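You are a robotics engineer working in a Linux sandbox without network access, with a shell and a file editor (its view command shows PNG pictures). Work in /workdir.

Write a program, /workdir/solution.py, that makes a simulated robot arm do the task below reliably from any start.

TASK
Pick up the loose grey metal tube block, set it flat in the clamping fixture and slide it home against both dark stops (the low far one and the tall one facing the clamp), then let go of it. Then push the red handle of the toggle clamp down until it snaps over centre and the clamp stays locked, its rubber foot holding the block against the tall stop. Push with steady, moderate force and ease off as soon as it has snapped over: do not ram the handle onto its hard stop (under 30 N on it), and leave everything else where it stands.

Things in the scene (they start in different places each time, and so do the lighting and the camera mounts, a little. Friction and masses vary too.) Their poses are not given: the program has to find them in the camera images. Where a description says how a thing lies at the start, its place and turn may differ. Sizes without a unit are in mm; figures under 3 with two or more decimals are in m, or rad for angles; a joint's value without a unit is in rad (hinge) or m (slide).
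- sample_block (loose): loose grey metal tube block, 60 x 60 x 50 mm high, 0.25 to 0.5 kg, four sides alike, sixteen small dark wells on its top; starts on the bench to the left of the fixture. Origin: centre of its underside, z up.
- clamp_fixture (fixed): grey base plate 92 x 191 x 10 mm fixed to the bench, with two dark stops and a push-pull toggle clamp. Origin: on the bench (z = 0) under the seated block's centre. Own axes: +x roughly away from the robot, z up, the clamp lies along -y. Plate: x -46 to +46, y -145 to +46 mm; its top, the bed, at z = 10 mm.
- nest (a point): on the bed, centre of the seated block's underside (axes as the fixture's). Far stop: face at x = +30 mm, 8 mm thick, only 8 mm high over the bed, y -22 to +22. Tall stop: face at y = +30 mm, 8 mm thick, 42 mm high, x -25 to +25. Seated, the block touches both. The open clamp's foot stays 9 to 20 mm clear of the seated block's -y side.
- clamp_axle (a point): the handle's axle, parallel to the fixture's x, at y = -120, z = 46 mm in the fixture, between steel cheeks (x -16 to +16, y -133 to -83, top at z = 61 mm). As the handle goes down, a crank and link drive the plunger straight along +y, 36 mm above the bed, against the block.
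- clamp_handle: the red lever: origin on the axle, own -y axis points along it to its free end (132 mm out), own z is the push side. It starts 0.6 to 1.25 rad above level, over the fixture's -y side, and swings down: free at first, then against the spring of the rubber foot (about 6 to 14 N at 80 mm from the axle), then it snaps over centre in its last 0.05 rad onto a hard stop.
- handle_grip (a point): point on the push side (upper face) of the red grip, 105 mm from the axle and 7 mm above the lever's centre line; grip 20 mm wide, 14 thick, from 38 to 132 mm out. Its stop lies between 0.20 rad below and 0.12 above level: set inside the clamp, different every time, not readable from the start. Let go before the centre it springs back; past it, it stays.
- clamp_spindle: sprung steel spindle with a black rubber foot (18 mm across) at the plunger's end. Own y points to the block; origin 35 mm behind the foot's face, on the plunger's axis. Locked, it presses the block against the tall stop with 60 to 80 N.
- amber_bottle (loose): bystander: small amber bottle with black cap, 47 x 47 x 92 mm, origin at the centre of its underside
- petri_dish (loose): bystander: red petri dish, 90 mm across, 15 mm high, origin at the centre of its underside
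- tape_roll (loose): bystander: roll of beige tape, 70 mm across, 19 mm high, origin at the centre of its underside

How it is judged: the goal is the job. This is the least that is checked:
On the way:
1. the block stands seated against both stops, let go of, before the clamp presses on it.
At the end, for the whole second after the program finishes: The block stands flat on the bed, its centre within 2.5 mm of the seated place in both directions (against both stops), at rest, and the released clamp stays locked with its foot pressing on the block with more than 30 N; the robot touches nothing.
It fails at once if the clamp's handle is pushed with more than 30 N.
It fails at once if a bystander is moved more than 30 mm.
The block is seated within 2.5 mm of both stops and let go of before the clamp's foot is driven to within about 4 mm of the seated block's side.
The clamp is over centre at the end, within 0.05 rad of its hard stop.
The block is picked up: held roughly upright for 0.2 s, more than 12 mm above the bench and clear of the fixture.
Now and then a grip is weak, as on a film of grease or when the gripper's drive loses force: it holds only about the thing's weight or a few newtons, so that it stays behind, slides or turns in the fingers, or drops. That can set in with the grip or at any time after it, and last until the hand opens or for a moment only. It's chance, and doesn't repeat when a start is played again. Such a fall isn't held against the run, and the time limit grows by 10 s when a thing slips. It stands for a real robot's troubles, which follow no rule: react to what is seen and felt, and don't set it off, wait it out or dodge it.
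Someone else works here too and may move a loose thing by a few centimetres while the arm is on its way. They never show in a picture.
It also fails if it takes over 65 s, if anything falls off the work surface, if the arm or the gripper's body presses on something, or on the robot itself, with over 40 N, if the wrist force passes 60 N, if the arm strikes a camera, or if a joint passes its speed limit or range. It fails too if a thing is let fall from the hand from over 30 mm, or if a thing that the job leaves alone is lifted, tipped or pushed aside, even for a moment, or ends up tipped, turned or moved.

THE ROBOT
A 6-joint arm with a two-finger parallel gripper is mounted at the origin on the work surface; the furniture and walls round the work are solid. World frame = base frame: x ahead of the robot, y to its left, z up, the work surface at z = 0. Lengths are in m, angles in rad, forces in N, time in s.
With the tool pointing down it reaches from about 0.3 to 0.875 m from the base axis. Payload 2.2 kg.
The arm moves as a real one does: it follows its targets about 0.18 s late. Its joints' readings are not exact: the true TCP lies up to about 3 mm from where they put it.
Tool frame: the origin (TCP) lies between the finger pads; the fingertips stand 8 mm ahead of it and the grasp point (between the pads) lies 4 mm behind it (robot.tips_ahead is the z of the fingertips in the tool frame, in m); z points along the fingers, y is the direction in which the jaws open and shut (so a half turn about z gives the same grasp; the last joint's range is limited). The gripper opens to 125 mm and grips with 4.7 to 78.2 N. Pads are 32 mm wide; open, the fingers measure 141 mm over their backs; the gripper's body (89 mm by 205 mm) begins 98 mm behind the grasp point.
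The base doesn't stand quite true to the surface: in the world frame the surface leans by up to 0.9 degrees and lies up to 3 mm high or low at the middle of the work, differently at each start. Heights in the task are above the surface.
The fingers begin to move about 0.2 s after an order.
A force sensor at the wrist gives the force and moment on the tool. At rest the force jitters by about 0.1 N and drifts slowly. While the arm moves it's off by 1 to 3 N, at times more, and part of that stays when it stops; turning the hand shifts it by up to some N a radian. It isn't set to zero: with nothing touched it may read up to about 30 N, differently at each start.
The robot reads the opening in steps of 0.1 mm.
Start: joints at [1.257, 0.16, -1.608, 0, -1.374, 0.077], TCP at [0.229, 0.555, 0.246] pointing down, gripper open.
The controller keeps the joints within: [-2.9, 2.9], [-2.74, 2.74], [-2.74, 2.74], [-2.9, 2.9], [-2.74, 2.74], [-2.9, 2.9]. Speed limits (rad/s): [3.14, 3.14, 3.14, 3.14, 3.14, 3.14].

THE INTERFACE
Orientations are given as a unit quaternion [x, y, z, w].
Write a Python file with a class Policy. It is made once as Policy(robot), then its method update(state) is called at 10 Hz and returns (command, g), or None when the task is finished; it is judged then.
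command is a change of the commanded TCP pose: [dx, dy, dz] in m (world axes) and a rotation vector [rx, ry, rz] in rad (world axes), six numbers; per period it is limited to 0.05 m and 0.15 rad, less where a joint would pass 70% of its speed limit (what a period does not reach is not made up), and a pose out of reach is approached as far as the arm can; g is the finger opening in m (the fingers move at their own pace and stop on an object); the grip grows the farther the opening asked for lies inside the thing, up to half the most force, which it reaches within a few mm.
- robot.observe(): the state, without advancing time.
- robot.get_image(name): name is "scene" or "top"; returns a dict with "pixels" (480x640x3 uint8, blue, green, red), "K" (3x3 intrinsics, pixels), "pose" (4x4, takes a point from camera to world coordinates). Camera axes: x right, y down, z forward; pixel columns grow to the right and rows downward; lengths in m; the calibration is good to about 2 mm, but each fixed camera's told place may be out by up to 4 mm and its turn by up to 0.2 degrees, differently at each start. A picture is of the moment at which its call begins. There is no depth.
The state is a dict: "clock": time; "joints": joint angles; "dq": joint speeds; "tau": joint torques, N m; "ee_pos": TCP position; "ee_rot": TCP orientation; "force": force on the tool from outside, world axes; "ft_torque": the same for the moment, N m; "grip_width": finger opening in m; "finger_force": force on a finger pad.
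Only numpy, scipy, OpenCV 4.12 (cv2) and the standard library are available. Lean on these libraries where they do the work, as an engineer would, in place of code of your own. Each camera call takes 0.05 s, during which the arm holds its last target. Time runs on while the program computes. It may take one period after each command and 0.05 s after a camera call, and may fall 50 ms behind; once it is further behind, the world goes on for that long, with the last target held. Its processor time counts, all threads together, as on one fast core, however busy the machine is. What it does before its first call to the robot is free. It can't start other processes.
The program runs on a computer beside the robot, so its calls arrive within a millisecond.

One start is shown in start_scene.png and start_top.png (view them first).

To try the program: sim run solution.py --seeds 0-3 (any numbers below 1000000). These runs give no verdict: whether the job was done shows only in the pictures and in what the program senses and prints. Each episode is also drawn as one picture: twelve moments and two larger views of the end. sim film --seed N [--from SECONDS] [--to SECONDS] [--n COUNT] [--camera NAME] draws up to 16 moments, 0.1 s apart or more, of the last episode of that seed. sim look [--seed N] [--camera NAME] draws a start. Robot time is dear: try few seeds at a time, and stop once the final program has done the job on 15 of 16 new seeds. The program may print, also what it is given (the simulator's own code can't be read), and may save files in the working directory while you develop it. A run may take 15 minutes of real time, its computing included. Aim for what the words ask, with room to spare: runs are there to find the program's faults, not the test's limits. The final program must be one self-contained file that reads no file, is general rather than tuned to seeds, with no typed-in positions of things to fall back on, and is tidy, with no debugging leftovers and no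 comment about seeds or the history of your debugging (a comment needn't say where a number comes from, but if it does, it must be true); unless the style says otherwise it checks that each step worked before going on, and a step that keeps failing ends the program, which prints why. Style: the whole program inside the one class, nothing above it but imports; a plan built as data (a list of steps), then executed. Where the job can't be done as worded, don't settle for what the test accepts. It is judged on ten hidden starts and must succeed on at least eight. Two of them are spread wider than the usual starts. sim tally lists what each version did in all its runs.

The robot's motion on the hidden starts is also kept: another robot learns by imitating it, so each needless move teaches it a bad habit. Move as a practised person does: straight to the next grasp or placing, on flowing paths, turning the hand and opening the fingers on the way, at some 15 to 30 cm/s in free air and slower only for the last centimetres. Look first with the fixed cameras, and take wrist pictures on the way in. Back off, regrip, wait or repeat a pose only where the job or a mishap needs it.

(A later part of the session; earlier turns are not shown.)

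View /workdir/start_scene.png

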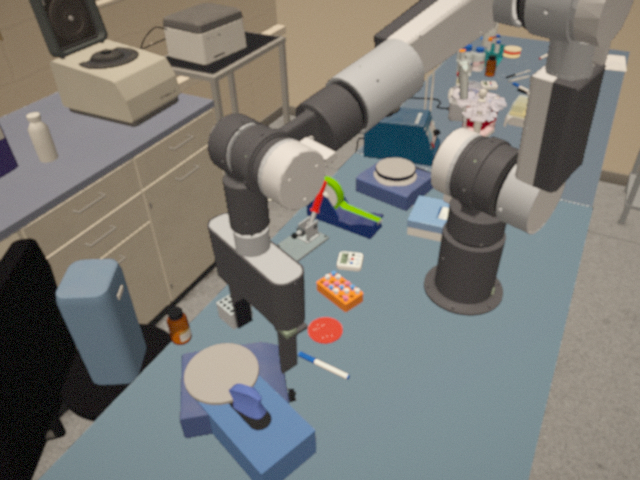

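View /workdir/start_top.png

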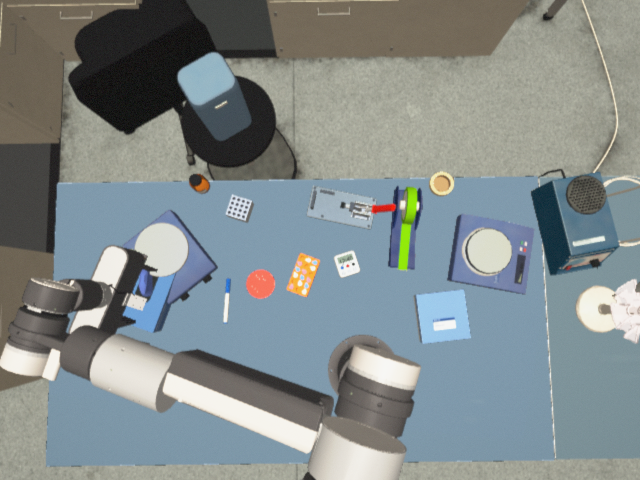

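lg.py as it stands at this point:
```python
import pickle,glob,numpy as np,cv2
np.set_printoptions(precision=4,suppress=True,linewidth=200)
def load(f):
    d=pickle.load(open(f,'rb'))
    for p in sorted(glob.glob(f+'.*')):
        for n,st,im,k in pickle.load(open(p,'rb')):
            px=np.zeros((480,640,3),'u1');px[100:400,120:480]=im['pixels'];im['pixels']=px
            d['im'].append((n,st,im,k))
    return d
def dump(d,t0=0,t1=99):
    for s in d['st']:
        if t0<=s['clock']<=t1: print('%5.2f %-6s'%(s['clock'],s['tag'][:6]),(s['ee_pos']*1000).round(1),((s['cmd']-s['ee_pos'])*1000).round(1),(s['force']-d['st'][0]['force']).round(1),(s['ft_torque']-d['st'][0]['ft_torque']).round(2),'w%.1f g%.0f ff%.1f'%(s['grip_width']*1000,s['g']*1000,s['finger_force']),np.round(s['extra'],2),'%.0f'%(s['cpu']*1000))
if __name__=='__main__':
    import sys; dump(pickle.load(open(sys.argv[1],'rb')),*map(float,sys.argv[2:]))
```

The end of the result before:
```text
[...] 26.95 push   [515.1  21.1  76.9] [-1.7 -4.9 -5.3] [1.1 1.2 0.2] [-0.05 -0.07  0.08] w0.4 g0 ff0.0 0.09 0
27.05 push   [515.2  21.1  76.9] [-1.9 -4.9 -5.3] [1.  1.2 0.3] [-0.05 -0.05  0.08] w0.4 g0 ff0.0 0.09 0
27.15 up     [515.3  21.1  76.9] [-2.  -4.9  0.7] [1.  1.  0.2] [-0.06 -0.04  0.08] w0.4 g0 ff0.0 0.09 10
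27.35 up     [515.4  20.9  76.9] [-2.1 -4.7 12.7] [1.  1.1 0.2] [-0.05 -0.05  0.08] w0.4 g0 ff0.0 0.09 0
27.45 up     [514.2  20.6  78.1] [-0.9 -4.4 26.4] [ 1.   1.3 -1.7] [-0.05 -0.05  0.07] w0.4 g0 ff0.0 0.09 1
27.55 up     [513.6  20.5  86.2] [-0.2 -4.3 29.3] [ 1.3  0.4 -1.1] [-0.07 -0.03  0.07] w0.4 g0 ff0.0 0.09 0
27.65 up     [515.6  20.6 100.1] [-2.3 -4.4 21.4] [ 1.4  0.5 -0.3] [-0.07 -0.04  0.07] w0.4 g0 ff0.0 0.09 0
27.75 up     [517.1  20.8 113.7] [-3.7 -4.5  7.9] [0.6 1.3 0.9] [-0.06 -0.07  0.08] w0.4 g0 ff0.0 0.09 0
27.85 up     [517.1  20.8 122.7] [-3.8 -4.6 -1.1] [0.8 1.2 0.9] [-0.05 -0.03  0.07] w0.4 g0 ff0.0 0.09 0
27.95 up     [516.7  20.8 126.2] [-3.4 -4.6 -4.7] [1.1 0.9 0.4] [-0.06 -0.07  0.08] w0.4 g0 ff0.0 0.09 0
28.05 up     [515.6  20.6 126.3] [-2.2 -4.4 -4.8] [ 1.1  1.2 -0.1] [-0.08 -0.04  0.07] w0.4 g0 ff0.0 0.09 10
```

```bash
cd /workdir; cat > sheet.py <<'E'
import sys;from lg import *
def sheet(d,cam,t0,t1,n,box,sc,out,cols=6):
    L=[x for x in d['im'] if x[0]==cam and t0<=x[1]['clock']<=t1]
    if len(L)>n: L=[L[int(i)] for i in np.linspace(0,len(L)-1,n)]
    T=[]
    for _,st,im,k in L:
        t=cv2.resize(im['pixels'][box[1]:box[3],box[0]:box[2]],None,fx=sc,fy=sc,interpolation=cv2.INTER_CUBIC)
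        cv2.putText(t,'%.2f z%.0f'%(st['clock'],st['ee_pos'][2]*1000),(3,16),0,.55,(0,255,255),2);T.append(t)
    while len(T)%cols:T.append(T[0]*0)
    return np.vstack([np.hstack(T[i:i+cols]) for i in range(0,len(T),cols)])
if __name__=='__main__':
    a,b=[load(f) for f in sorted(glob.glob('data/r*.pkl'))[:2]]
    B=(180,170,340,350)
    cv2.imwrite('S.png',np.vstack([sheet(a,'scene',7,10,6,B,2,0),sheet(a,'scene',17,29,24,B,2,0)[[*range(360),*range(-360,0)]],sheet(b,'scene',2,5,6,B,2,0),sheet(b,'scene',7.5,12,6,B,2,0)]))
    B=(160,140,320,270)
    cv2.imwrite('T.png',np.vstack([sheet(b,'top',1.5,4,12,B,2,0),sheet(a,'top',18,29,12,(250,140,410,270),2,0)]))
E
python3 sheet.py; python3 lg.py $(ls data/r*.pkl | tail -1) 1.5 6;python3 lg.py $(ls data/r*.pkl | tail -1) 28 33
```

View /workdir/S.png

View /workdir/T.png

```text
 1.68 reach  [329.9 476.3 215.4] [ 38.7 -35.6 -17.9] [-1.   0.2 -0.9] [-0.06  0.14 -0.04] w105.0 g105 ff0.0 0 12
 1.88 reach  [349.3 461.5 210.3] [ 38.7 -35.7 -18.7] [-1.   0.2  0.1] [-0.11  0.15 -0.01] w105.0 g105 ff0.0 0 14
 2.08 reach  [368.6 446.8 204.7] [ 38.6 -35.8 -19. ] [-0.8  0.5 -0.6] [-0.14  0.15 -0.01] w105.0 g105 ff0.0 0 11
 2.28 reach  [387.9 432.  198.8] [ 38.6 -35.8 -19. ] [-0.3  0.4 -0.7] [-0.17  0.16 -0.02] w105.0 g105 ff0.0 0 13
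 2.48 reach  [407.  417.  192.8] [ 38.7 -35.6 -18.8] [-1.2  0.5 -0.6] [-0.18  0.16 -0.01] w105.0 g105 ff0.0 0 10
 2.68 reach  [425.2 401.  185.4] [ 39.7 -34.4 -17.5] [-1.8  0.4 -1. ] [-0.23  0.17  0.  ] w105.0 g105 ff0.0 0 17
 2.88 reach  [444.4 386.2 179.5] [ 37.4 -32.6 -24.1] [-1.7  1.  -0.8] [-0.24  0.15  0.  ] w105.0 g105 ff0.0 0 9
 3.08 reach  [463.6 371.6 173.3] [ 27.1 -24.8 -39.9] [-0.9  0.4 -0.4] [-0.27  0.15 -0.02] w105.0 g105 ff0.0 0 9
 3.28 reach  [480.5 358.5 161.4] [ 11.2 -12.5 -52.9] [-1.  -0.8 -1. ] [-0.39  0.17  0.01] w105.0 g105 ff0.0 0 12
 3.48 reach  [491.1 351.7 141.2] [  0.6  -5.7 -55.5] [-1.2 -0.9 -0.8] [-0.44  0.17  0.02] w105.0 g105 ff0.0 0 9
 3.68 reach  [491.9 349.6 115.7] [ -0.2  -3.6 -49. ] [-1.8 -1.8 -0.9] [-0.4   0.21 -0.  ] w105.0 g105 ff0.0 0 8
 3.88 reach  [492.4 349.6  93. ] [ -0.7  -3.5 -41.4] [-1.6 -0.3 -0.7] [-0.4   0.2   0.01] w105.0 g105 ff0.0 0 7
 4.08 reach  [492.9 349.6  73.9] [ -1.2  -3.6 -33.4] [-0.7 -1.1 -1.1] [-0.37  0.18  0.02] w105.0 g105 ff0.0 0 11
 4.28 reach  [493.2 349.8  58.6] [ -1.5  -3.7 -24.6] [-0.3 -0.1 -0.6] [-0.34  0.14 -0.01] w105.0 g105 ff0.0 0 11
 4.48 reach  [493.5 350.   47.3] [ -1.8  -4.  -13.3] [-0.8  0.3 -0.3] [-0.31  0.1   0.  ] w105.0 g105 ff0.0 0 10
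 4.68 reach  [493.9 350.2  40.5] [-2.1 -4.2 -6.5] [-0.2  0.2 -0.2] [-0.27  0.05 -0.01] w105.0 g105 ff0.0 0 0
 4.78 close  [494.1 350.4  40. ] [-2.4 -4.4 -6. ] [ 0.3  0.7 -0. ] [-0.24  0.05  0.02] w105.0 g58 ff0.0 0 9
 4.98 close  [494.3 350.6  40. ] [-2.6 -4.6 -6. ] [ 0.2  0.4 -0.3] [-0.25  0.04  0.01] w105.0 g58 ff0.0 0 0
 5.08 close  [494.4 350.6  40. ] [-2.7 -4.6 -6. ] [ 0.3  0.6 -0. ] [-0.26  0.03 -0.  ] w105.0 g58 ff0.0 0 0
 5.18 close  [495.  351.1  40. ] [-3.3 -5.1 -6. ] [ 1.3  1.3 -0.4] [-0.13 -0.13  0.01] w88.0 g58 ff0.3 0 0
 5.28 close  [494.6 350.8  39.8] [-2.9 -4.8 -5.8] [0.1 0.6 0.3] [-0.26  0.05  0.02] w64.3 g58 ff0.0 0 0
 5.38 close  [494.5 350.8  39.7] [-2.8 -4.8 -5.7] [-0.1  0.5  0.8] [-0.26 -0.02 -0.01] w61.1 g58 ff38.5 0 0
 5.48 close  [494.5 350.8  39.7] [-2.8 -4.8 -5.7] [-0.1  0.6  0.8] [-0.26 -0.02 -0.01] w61.1 g58 ff38.5 0 0
 5.58 close  [494.5 350.8  39.7] [-2.8 -4.8 -5.7] [-0.2  0.6  1.1] [-0.25 -0.01  0.  ] w61.1 g58 ff38.5 0 0
 5.68 close  [494.5 350.8  39.7] [-2.8 -4.8 -5.7] [-0.2  0.4  1.6] [-0.26  0.01 -0.  ] w61.1 g58 ff38.5 0 0
 5.78 close  [494.5 350.8  39.7] [-2.8 -4.8 -5.7] [-0.3  0.5  2. ] [-0.27  0.01 -0.  ] w61.1 g58 ff38.5 0 1
 5.88 close  [494.5 350.8  39.7] [-2.8 -4.8 -5.7] [-0.3  0.4  2. ] [-0.28  0.02 -0.01] w61.1 g58 ff38.5 0 0
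 5.98 close  [494.5 350.8  39.7] [-2.8 -4.8 -5.7] [-0.4  0.4  2.2] [-0.27  0.01 -0.02] w61.1 g58 ff38.5 0 0
28.08 push   [441.6 -77.7  86.1] [-2.6 -5.1 -8.7] [ 0.  -0.2  0.7] [-0.17  0.06  0.  ] w0.4 g0 ff0.2 0.15 0
28.18 push   [441.6 -77.8  85. ] [-2.6 -5.1 -8.7] [ 0.  -0.3  0.8] [-0.16  0.05 -0.01] w0.4 g0 ff0.2 0.14 0
28.28 push   [441.5 -78.1  83.8] [-2.6 -5.1 -8.7] [ 0.  -0.4  0.9] [-0.18  0.03 -0.01] w0.4 g0 ff0.2 0.13 0
28.38 push   [441.5 -78.3  82.7] [-2.6 -5.1 -8.7] [ 0.2 -0.2  0.9] [-0.19  0.04 -0.01] w0.4 g0 ff0.2 0.12 0
28.48 push   [441.4 -78.5  81.5] [-2.6 -5.  -8.8] [0.3 0.1 0.8] [-0.18  0.05 -0.01] w0.4 g0 ff0.2 0.11 0
28.58 push   [441.4 -78.8  80.3] [-2.5 -5.  -8.8] [ 0.3 -0.2  0.6] [-0.18  0.04 -0.  ] w0.4 g0 ff0.2 0.1 0
28.68 push   [441.3 -79.   79.2] [-2.5 -5.  -8.8] [ 0.5 -0.3  0.6] [-0.18  0.03 -0.01] w0.4 g0 ff0.2 0.09 0
28.78 push   [441.3 -79.2  78. ] [-2.5 -4.9 -8.8] [ 0.3 -0.2  0.8] [-0.18  0.02 -0.01] w0.4 g0 ff0.2 0.08 0
28.88 push   [441.2 -79.3  76.8] [-2.5 -4.9 -8.8] [ 0.1 -0.1  0.7] [-0.19  0.03 -0.  ] w0.4 g0 ff0.2 0.07 0
28.98 push   [441.2 -79.5  75.7] [-2.5 -4.8 -8.8] [ 0.2 -0.1  1. ] [-0.18  0.03  0.  ] w0.4 g0 ff0.3 0.06 0
29.08 push   [441.2 -79.5  74.6] [-2.6 -4.9 -8.8] [ 0.2 -0.   1.1] [-0.07  0.05 -0.01] w0.4 g0 ff0.5 0.05 0
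29.18 push   [441.3 -79.5  73.4] [-2.6 -5.  -8.9] [-0.   0.7  1.9] [0.07 0.04 0.  ] w0.4 g0 ff0.8 0.04 0
29.28 push   [441.3 -79.5  72.3] [-2.7 -5.1 -9. ] [-0.1  1.4  2.2] [ 0.21  0.03 -0.01] w0.4 g0 ff1.1 0.03 0
29.38 push   [441.4 -79.5  71.2] [-2.8 -5.2 -9. ] [0.1 2.  3. ] [0.37 0.03 0.02] w0.4 g0 ff1.5 0.02 0
29.48 push   [441.5 -79.5  70.1] [-2.9 -5.3 -9.1] [0.3 2.9 4. ] [ 0.56 -0.    0.  ] w0.4 g0 ff1.9 0.01 0
29.58 push   [441.5 -79.5  68.9] [-3.  -5.3 -8.8] [0.2 3.7 4.6] [ 0.75 -0.01  0.  ] w0.4 g0 ff2.3 -0.0 0
29.68 push   [441.6 -79.5  67.8] [-3.1 -5.4 -8.5] [0.1 4.7 5.3] [ 0.94 -0.03  0.  ] w0.4 g0 ff2.7 -0.01 0
29.78 push   [441.7 -79.5  66.8] [-3.1 -5.4 -8.4] [0.3 5.4 5.9] [ 1.09 -0.08  0.02] w0.4 g0 ff3.1 -0.02 0
29.88 push   [441.7 -79.5  66. ] [-3.2 -5.5 -8.4] [0.2 5.5 6.2] [ 1.17 -0.07  0.04] w0.4 g0 ff3.3 -0.03 0
29.98 push   [441.8 -79.5  65.1] [-3.2 -5.5 -8.4] [0.3 5.7 6.4] [ 1.22 -0.07  0.02] w0.4 g0 ff3.4 -0.04 0
30.08 push   [441.8 -79.5  64.3] [-3.3 -5.5 -8.5] [0.2 6.  6.7] [ 1.28 -0.05  0.03] w0.4 g0 ff3.5 -0.05 0
30.18 push   [441.9 -79.5  63.5] [-3.3 -5.5 -8.5] [0.2 6.6 6.8] [ 1.31 -0.06  0.04] w0.4 g0 ff3.6 -0.06 0
30.28 push   [441.9 -79.5  62.7] [-3.4 -5.5 -8.6] [0.4 6.6 7.1] [ 1.34 -0.07  0.03] w0.4 g0 ff3.7 -0.07 0
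30.38 push   [442.  -79.5  61.8] [-3.4 -5.5 -8.6] [0.4 6.6 7. ] [ 1.35 -0.1   0.05] w0.4 g0 ff3.8 -0.08 0
30.48 push   [442.  -79.5  61. ] [-3.5 -5.4 -8.6] [0.3 6.7 7.6] [ 1.39 -0.07  0.03] w0.4 g0 ff3.8 -0.09 0
30.58 push   [442.1 -79.5  60.2] [-3.5 -5.4 -8.7] [0.7 6.9 7.4] [ 1.4  -0.1   0.06] w0.4 g0 ff4.0 -0.1 0
30.68 push   [442.1 -79.5  59.4] [-3.5 -5.3 -8.7] [0.1 7.  8. ] [ 1.45 -0.06  0.07] w0.4 g0 ff4.1 -0.11 0
30.78 push   [442.2 -79.5  58.6] [-3.6 -5.3 -8.7] [0.3 6.9 7.8] [ 1.4  -0.08  0.05] w0.4 g0 ff4.1 -0.12 0
30.88 push   [442.2 -79.5  57.7] [-3.6 -5.2 -8.7] [0.6 7.  7.7] [ 1.42 -0.07  0.05] w0.4 g0 ff4.1 -0.13 0
30.98 push   [442.2 -79.5  56.9] [-3.6 -5.1 -8.7] [0.3 6.9 8.1] [ 1.43 -0.1   0.06] w0.4 g0 ff4.2 -0.14 0
31.08 push   [442.3 -79.5  56. ] [-3.6 -5.  -8.8] [0.5 7.2 8.1] [ 1.47 -0.07  0.08] w0.4 g0 ff4.3 -0.15 0
31.18 push   [442.3 -79.4  55.2] [-3.6 -4.9 -8.8] [0.3 7.2 8.2] [ 1.49 -0.09  0.07] w0.4 g0 ff4.3 -0.16 0
31.28 push   [442.3 -79.4  54.4] [-3.6 -4.8 -8.8] [0.5 7.4 8.1] [ 1.5  -0.06  0.08] w0.4 g0 ff4.4 -0.17 1
31.38 push   [442.3 -79.4  53.5] [-3.6 -4.6 -8.8] [0.6 7.3 8.3] [ 1.49 -0.09  0.07] w0.4 g0 ff4.3 -0.18 0
31.48 push   [442.4 -79.4  52.9] [-3.6 -4.5 -9. ] [-0.4  7.9 10.9] [1.59 0.14 0.05] w0.4 g0 ff6.0 -0.19 0
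31.58 push   [442.4 -79.4  52.8] [-3.6 -4.3 -9.7] [-1.8  8.3 16.3] [1.77 0.45 0.06] w0.4 g0 ff8.3 -0.2 0
31.68 push   [442.5 -79.4  52.6] [-3.6 -4.3 -9.6] [-3.   8.8 21.8] [1.96 0.77 0.05] w0.4 g0 ff11.3 -0.21 0
31.78 push   [442.5 -79.4  52.5] [-3.7 -4.3 -9.5] [-4.5  9.  27.1] [2.08 1.09 0.08] w0.4 g0 ff13.7 -0.21 0
31.88 push   [442.6 -79.4  52.5] [-3.7 -4.3 -9.4] [-5.1  8.9 29. ] [2.06 1.23 0.07] w0.4 g0 ff14.8 -0.21 0
31.98 push   [442.6 -79.4  52.5] [-3.7 -4.3 -9.4] [-5.4  8.9 29.6] [2.07 1.29 0.07] w0.4 g0 ff14.9 -0.21 0
32.08 up     [442.6 -79.4  52.5] [-3.7 -4.3 -3.4] [-5.4  8.8 29.5] [2.07 1.3  0.07] w0.4 g0 ff15.2 -0.21 11
32.28 up     [442.6 -79.4  52.5] [-3.7 -4.3  8.6] [-5.4  8.8 29.5] [2.06 1.31 0.05] w0.4 g0 ff15.2 -0.21 0
32.38 up     [442.5 -79.4  52.6] [-3.7 -4.3 23.4] [1.4 6.4 7.8] [ 1.52 -0.16  0.14] w0.4 g0 ff11.1 -0.21 0
32.48 up     [439.  -79.1  56.2] [-0.2 -4.7 30.8] [ 1.8  4.7 -5.1] [ 1.05 -0.43  0.04] w0.4 g0 ff2.5 -0.21 0
32.58 up     [436.8 -79.   67.4] [ 2.  -4.7 25.7] [-0.6  3.3 -3.9] [0.82 0.05 0.01] w0.4 g0 ff1.7 -0.21 0
32.68 up     [439.4 -79.5  81.9] [-0.6 -4.2 11.1] [-0.2  2.4 -1.9] [0.64 0.07 0.02] w0.4 g0 ff1.4 -0.21 0
32.78 up     [441.6 -79.9  92.7] [-2.7 -3.8  0.3] [ 0.6  1.7 -0.7] [0.42 0.02 0.01] w0.4 g0 ff0.9 -0.21 0
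32.88 up     [442.  -80.1  97.3] [-3.2 -3.7 -4.2] [ 0.1  1.2 -0.8] [ 0.2  -0.04  0.  ] w0.4 g0 ff0.5 -0.21 0
32.98 up     [441.5 -80.   98. ] [-2.7 -3.7 -5. ] [ 0.5  0.7 -0.2] [ 0.05 -0.12  0.02] w0.4 g0 ff0.3 -0.21 14
```

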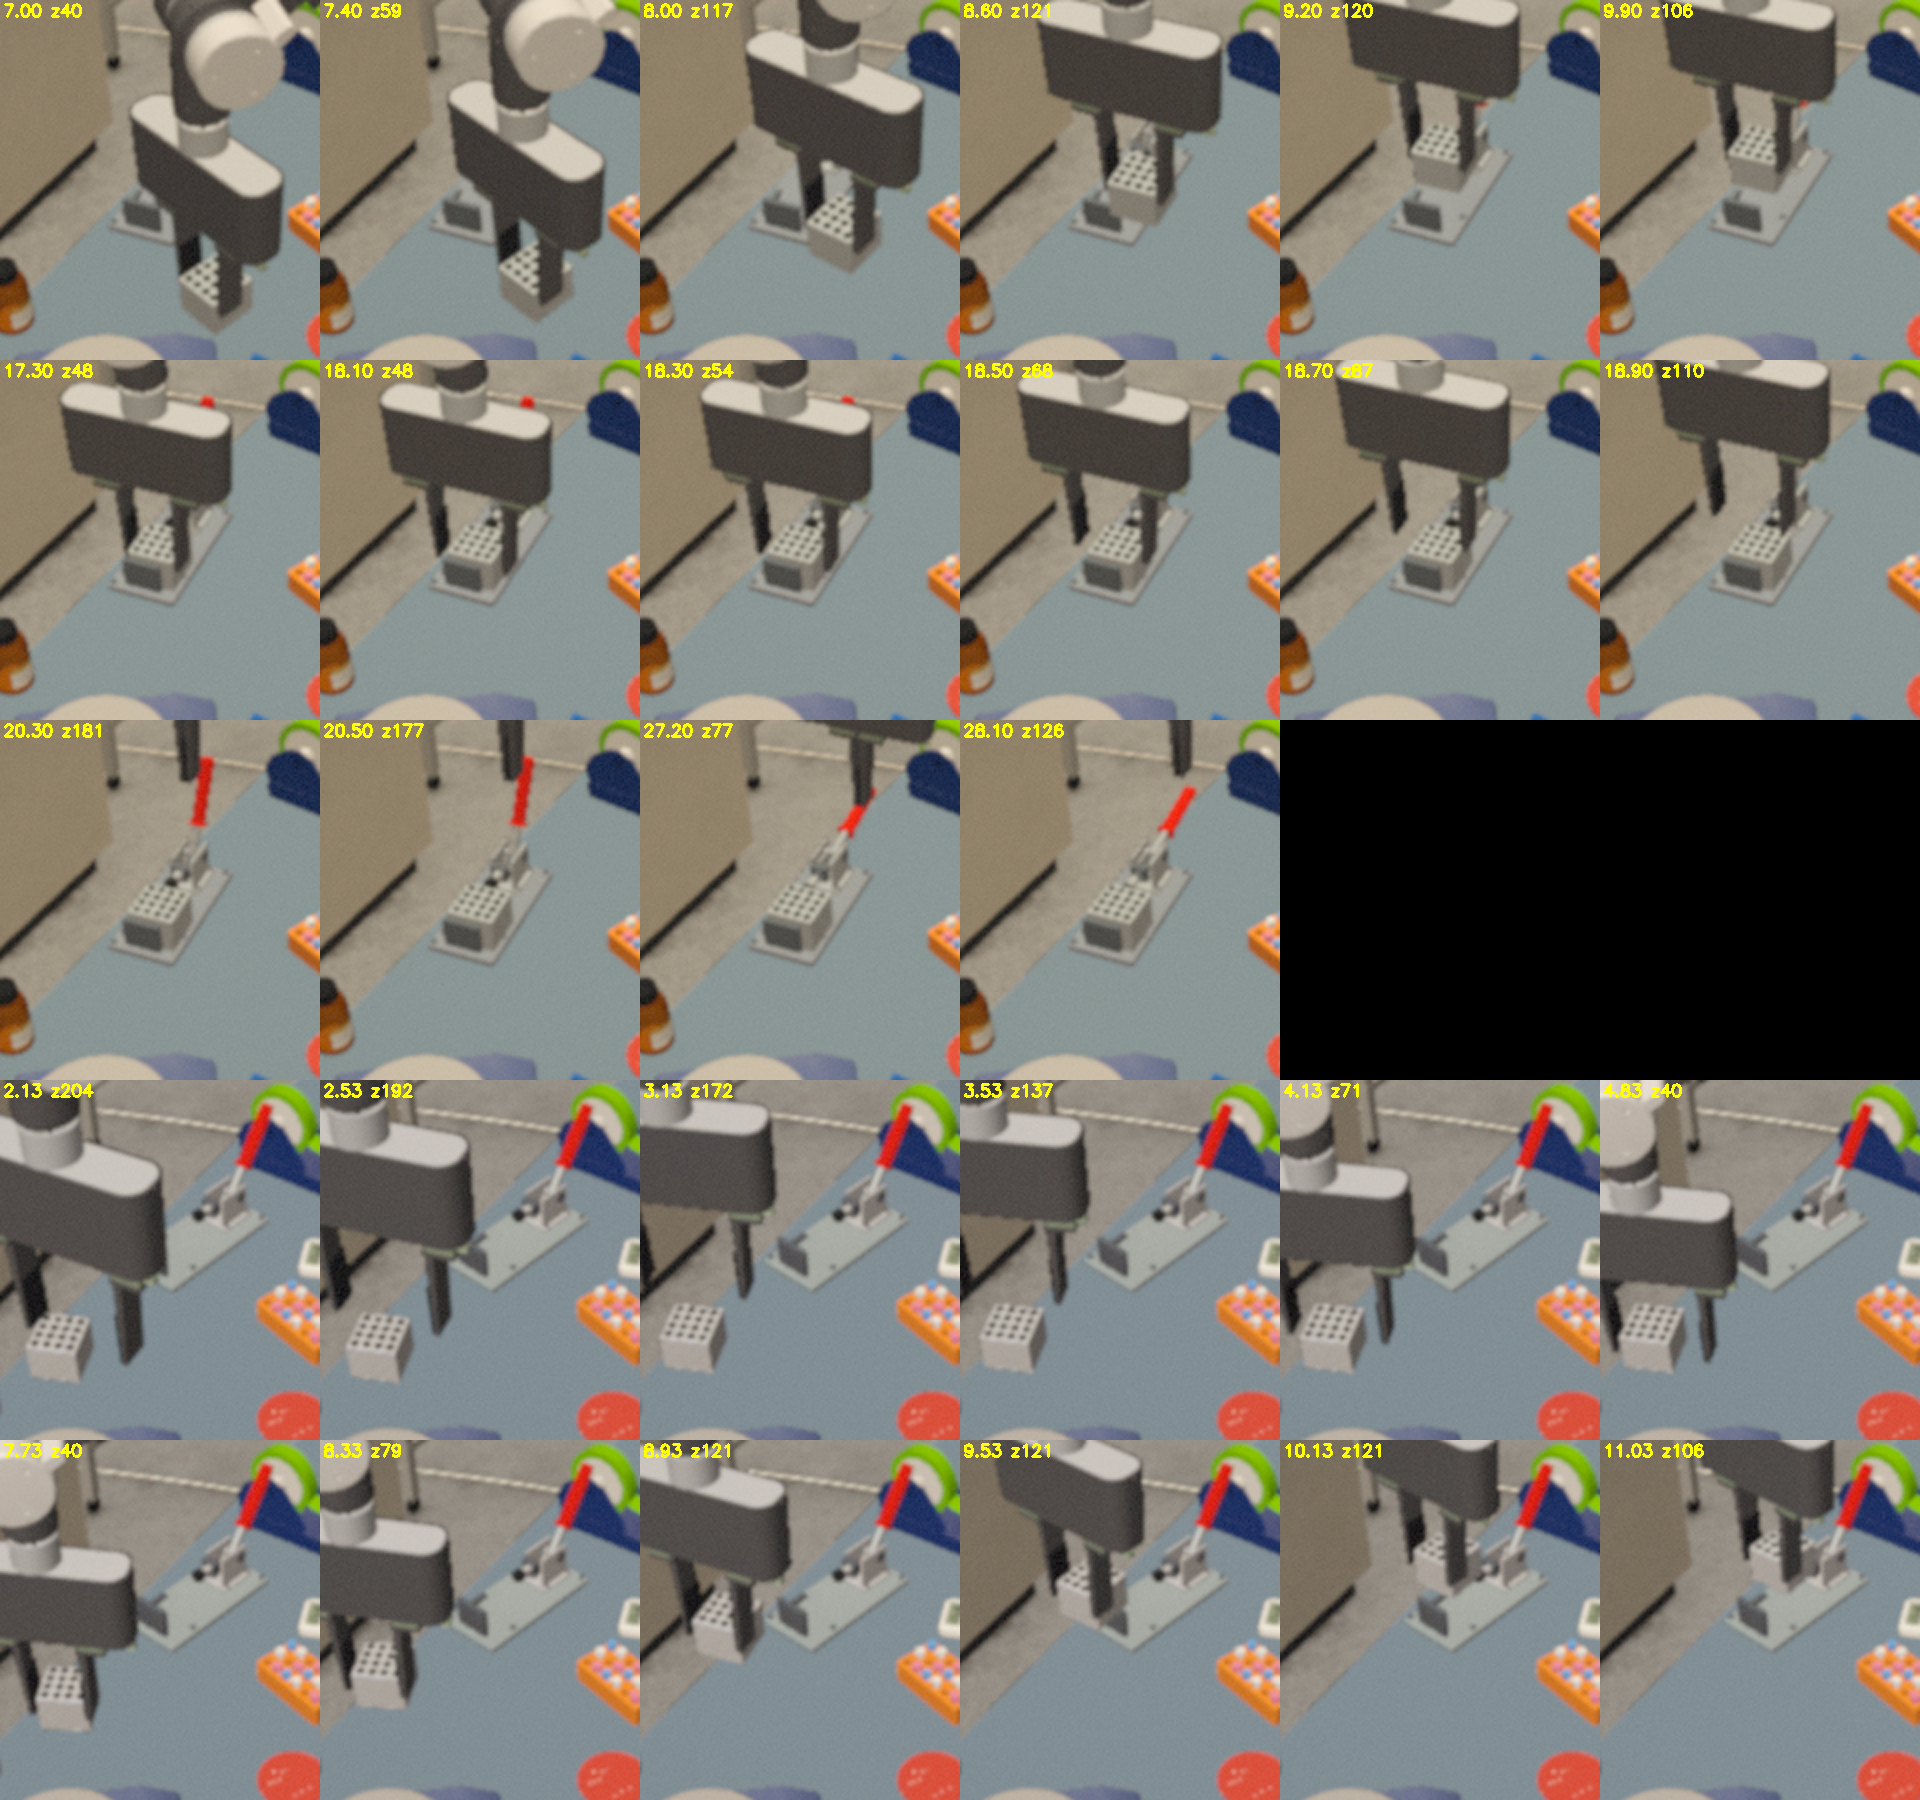

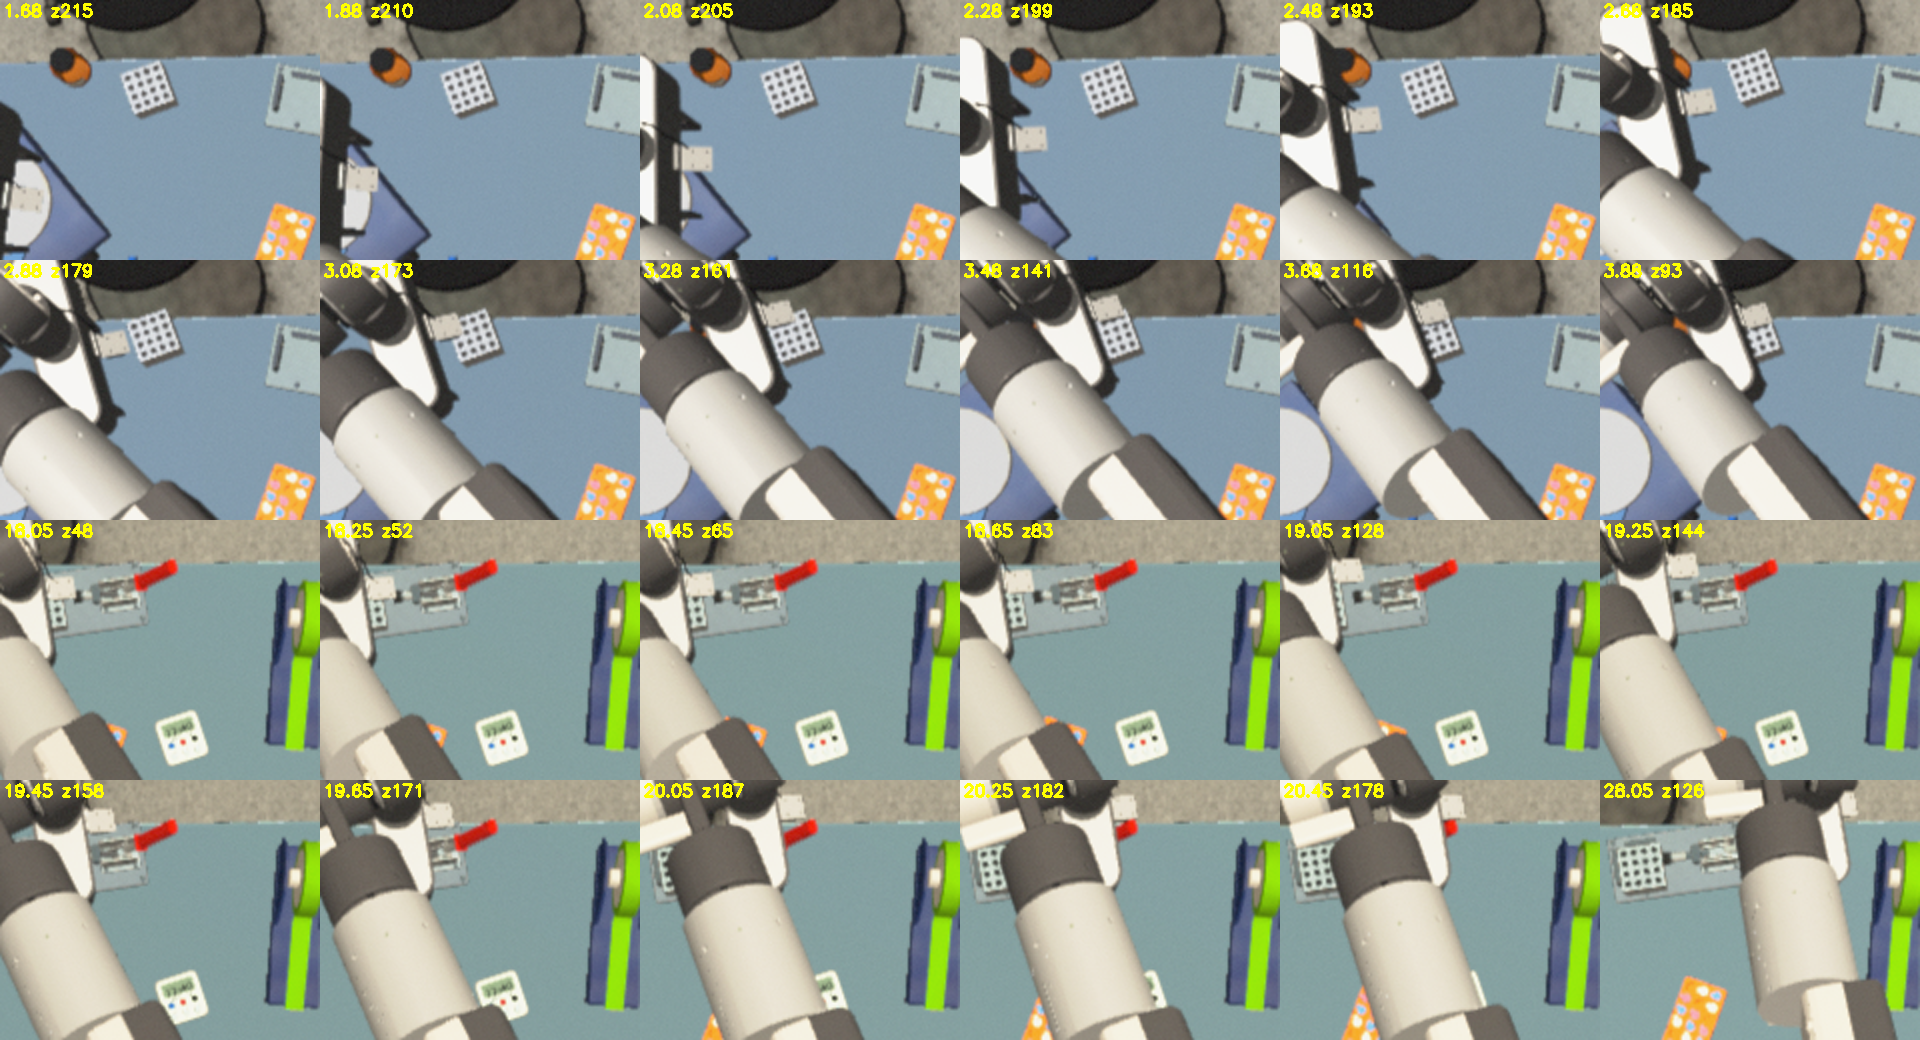

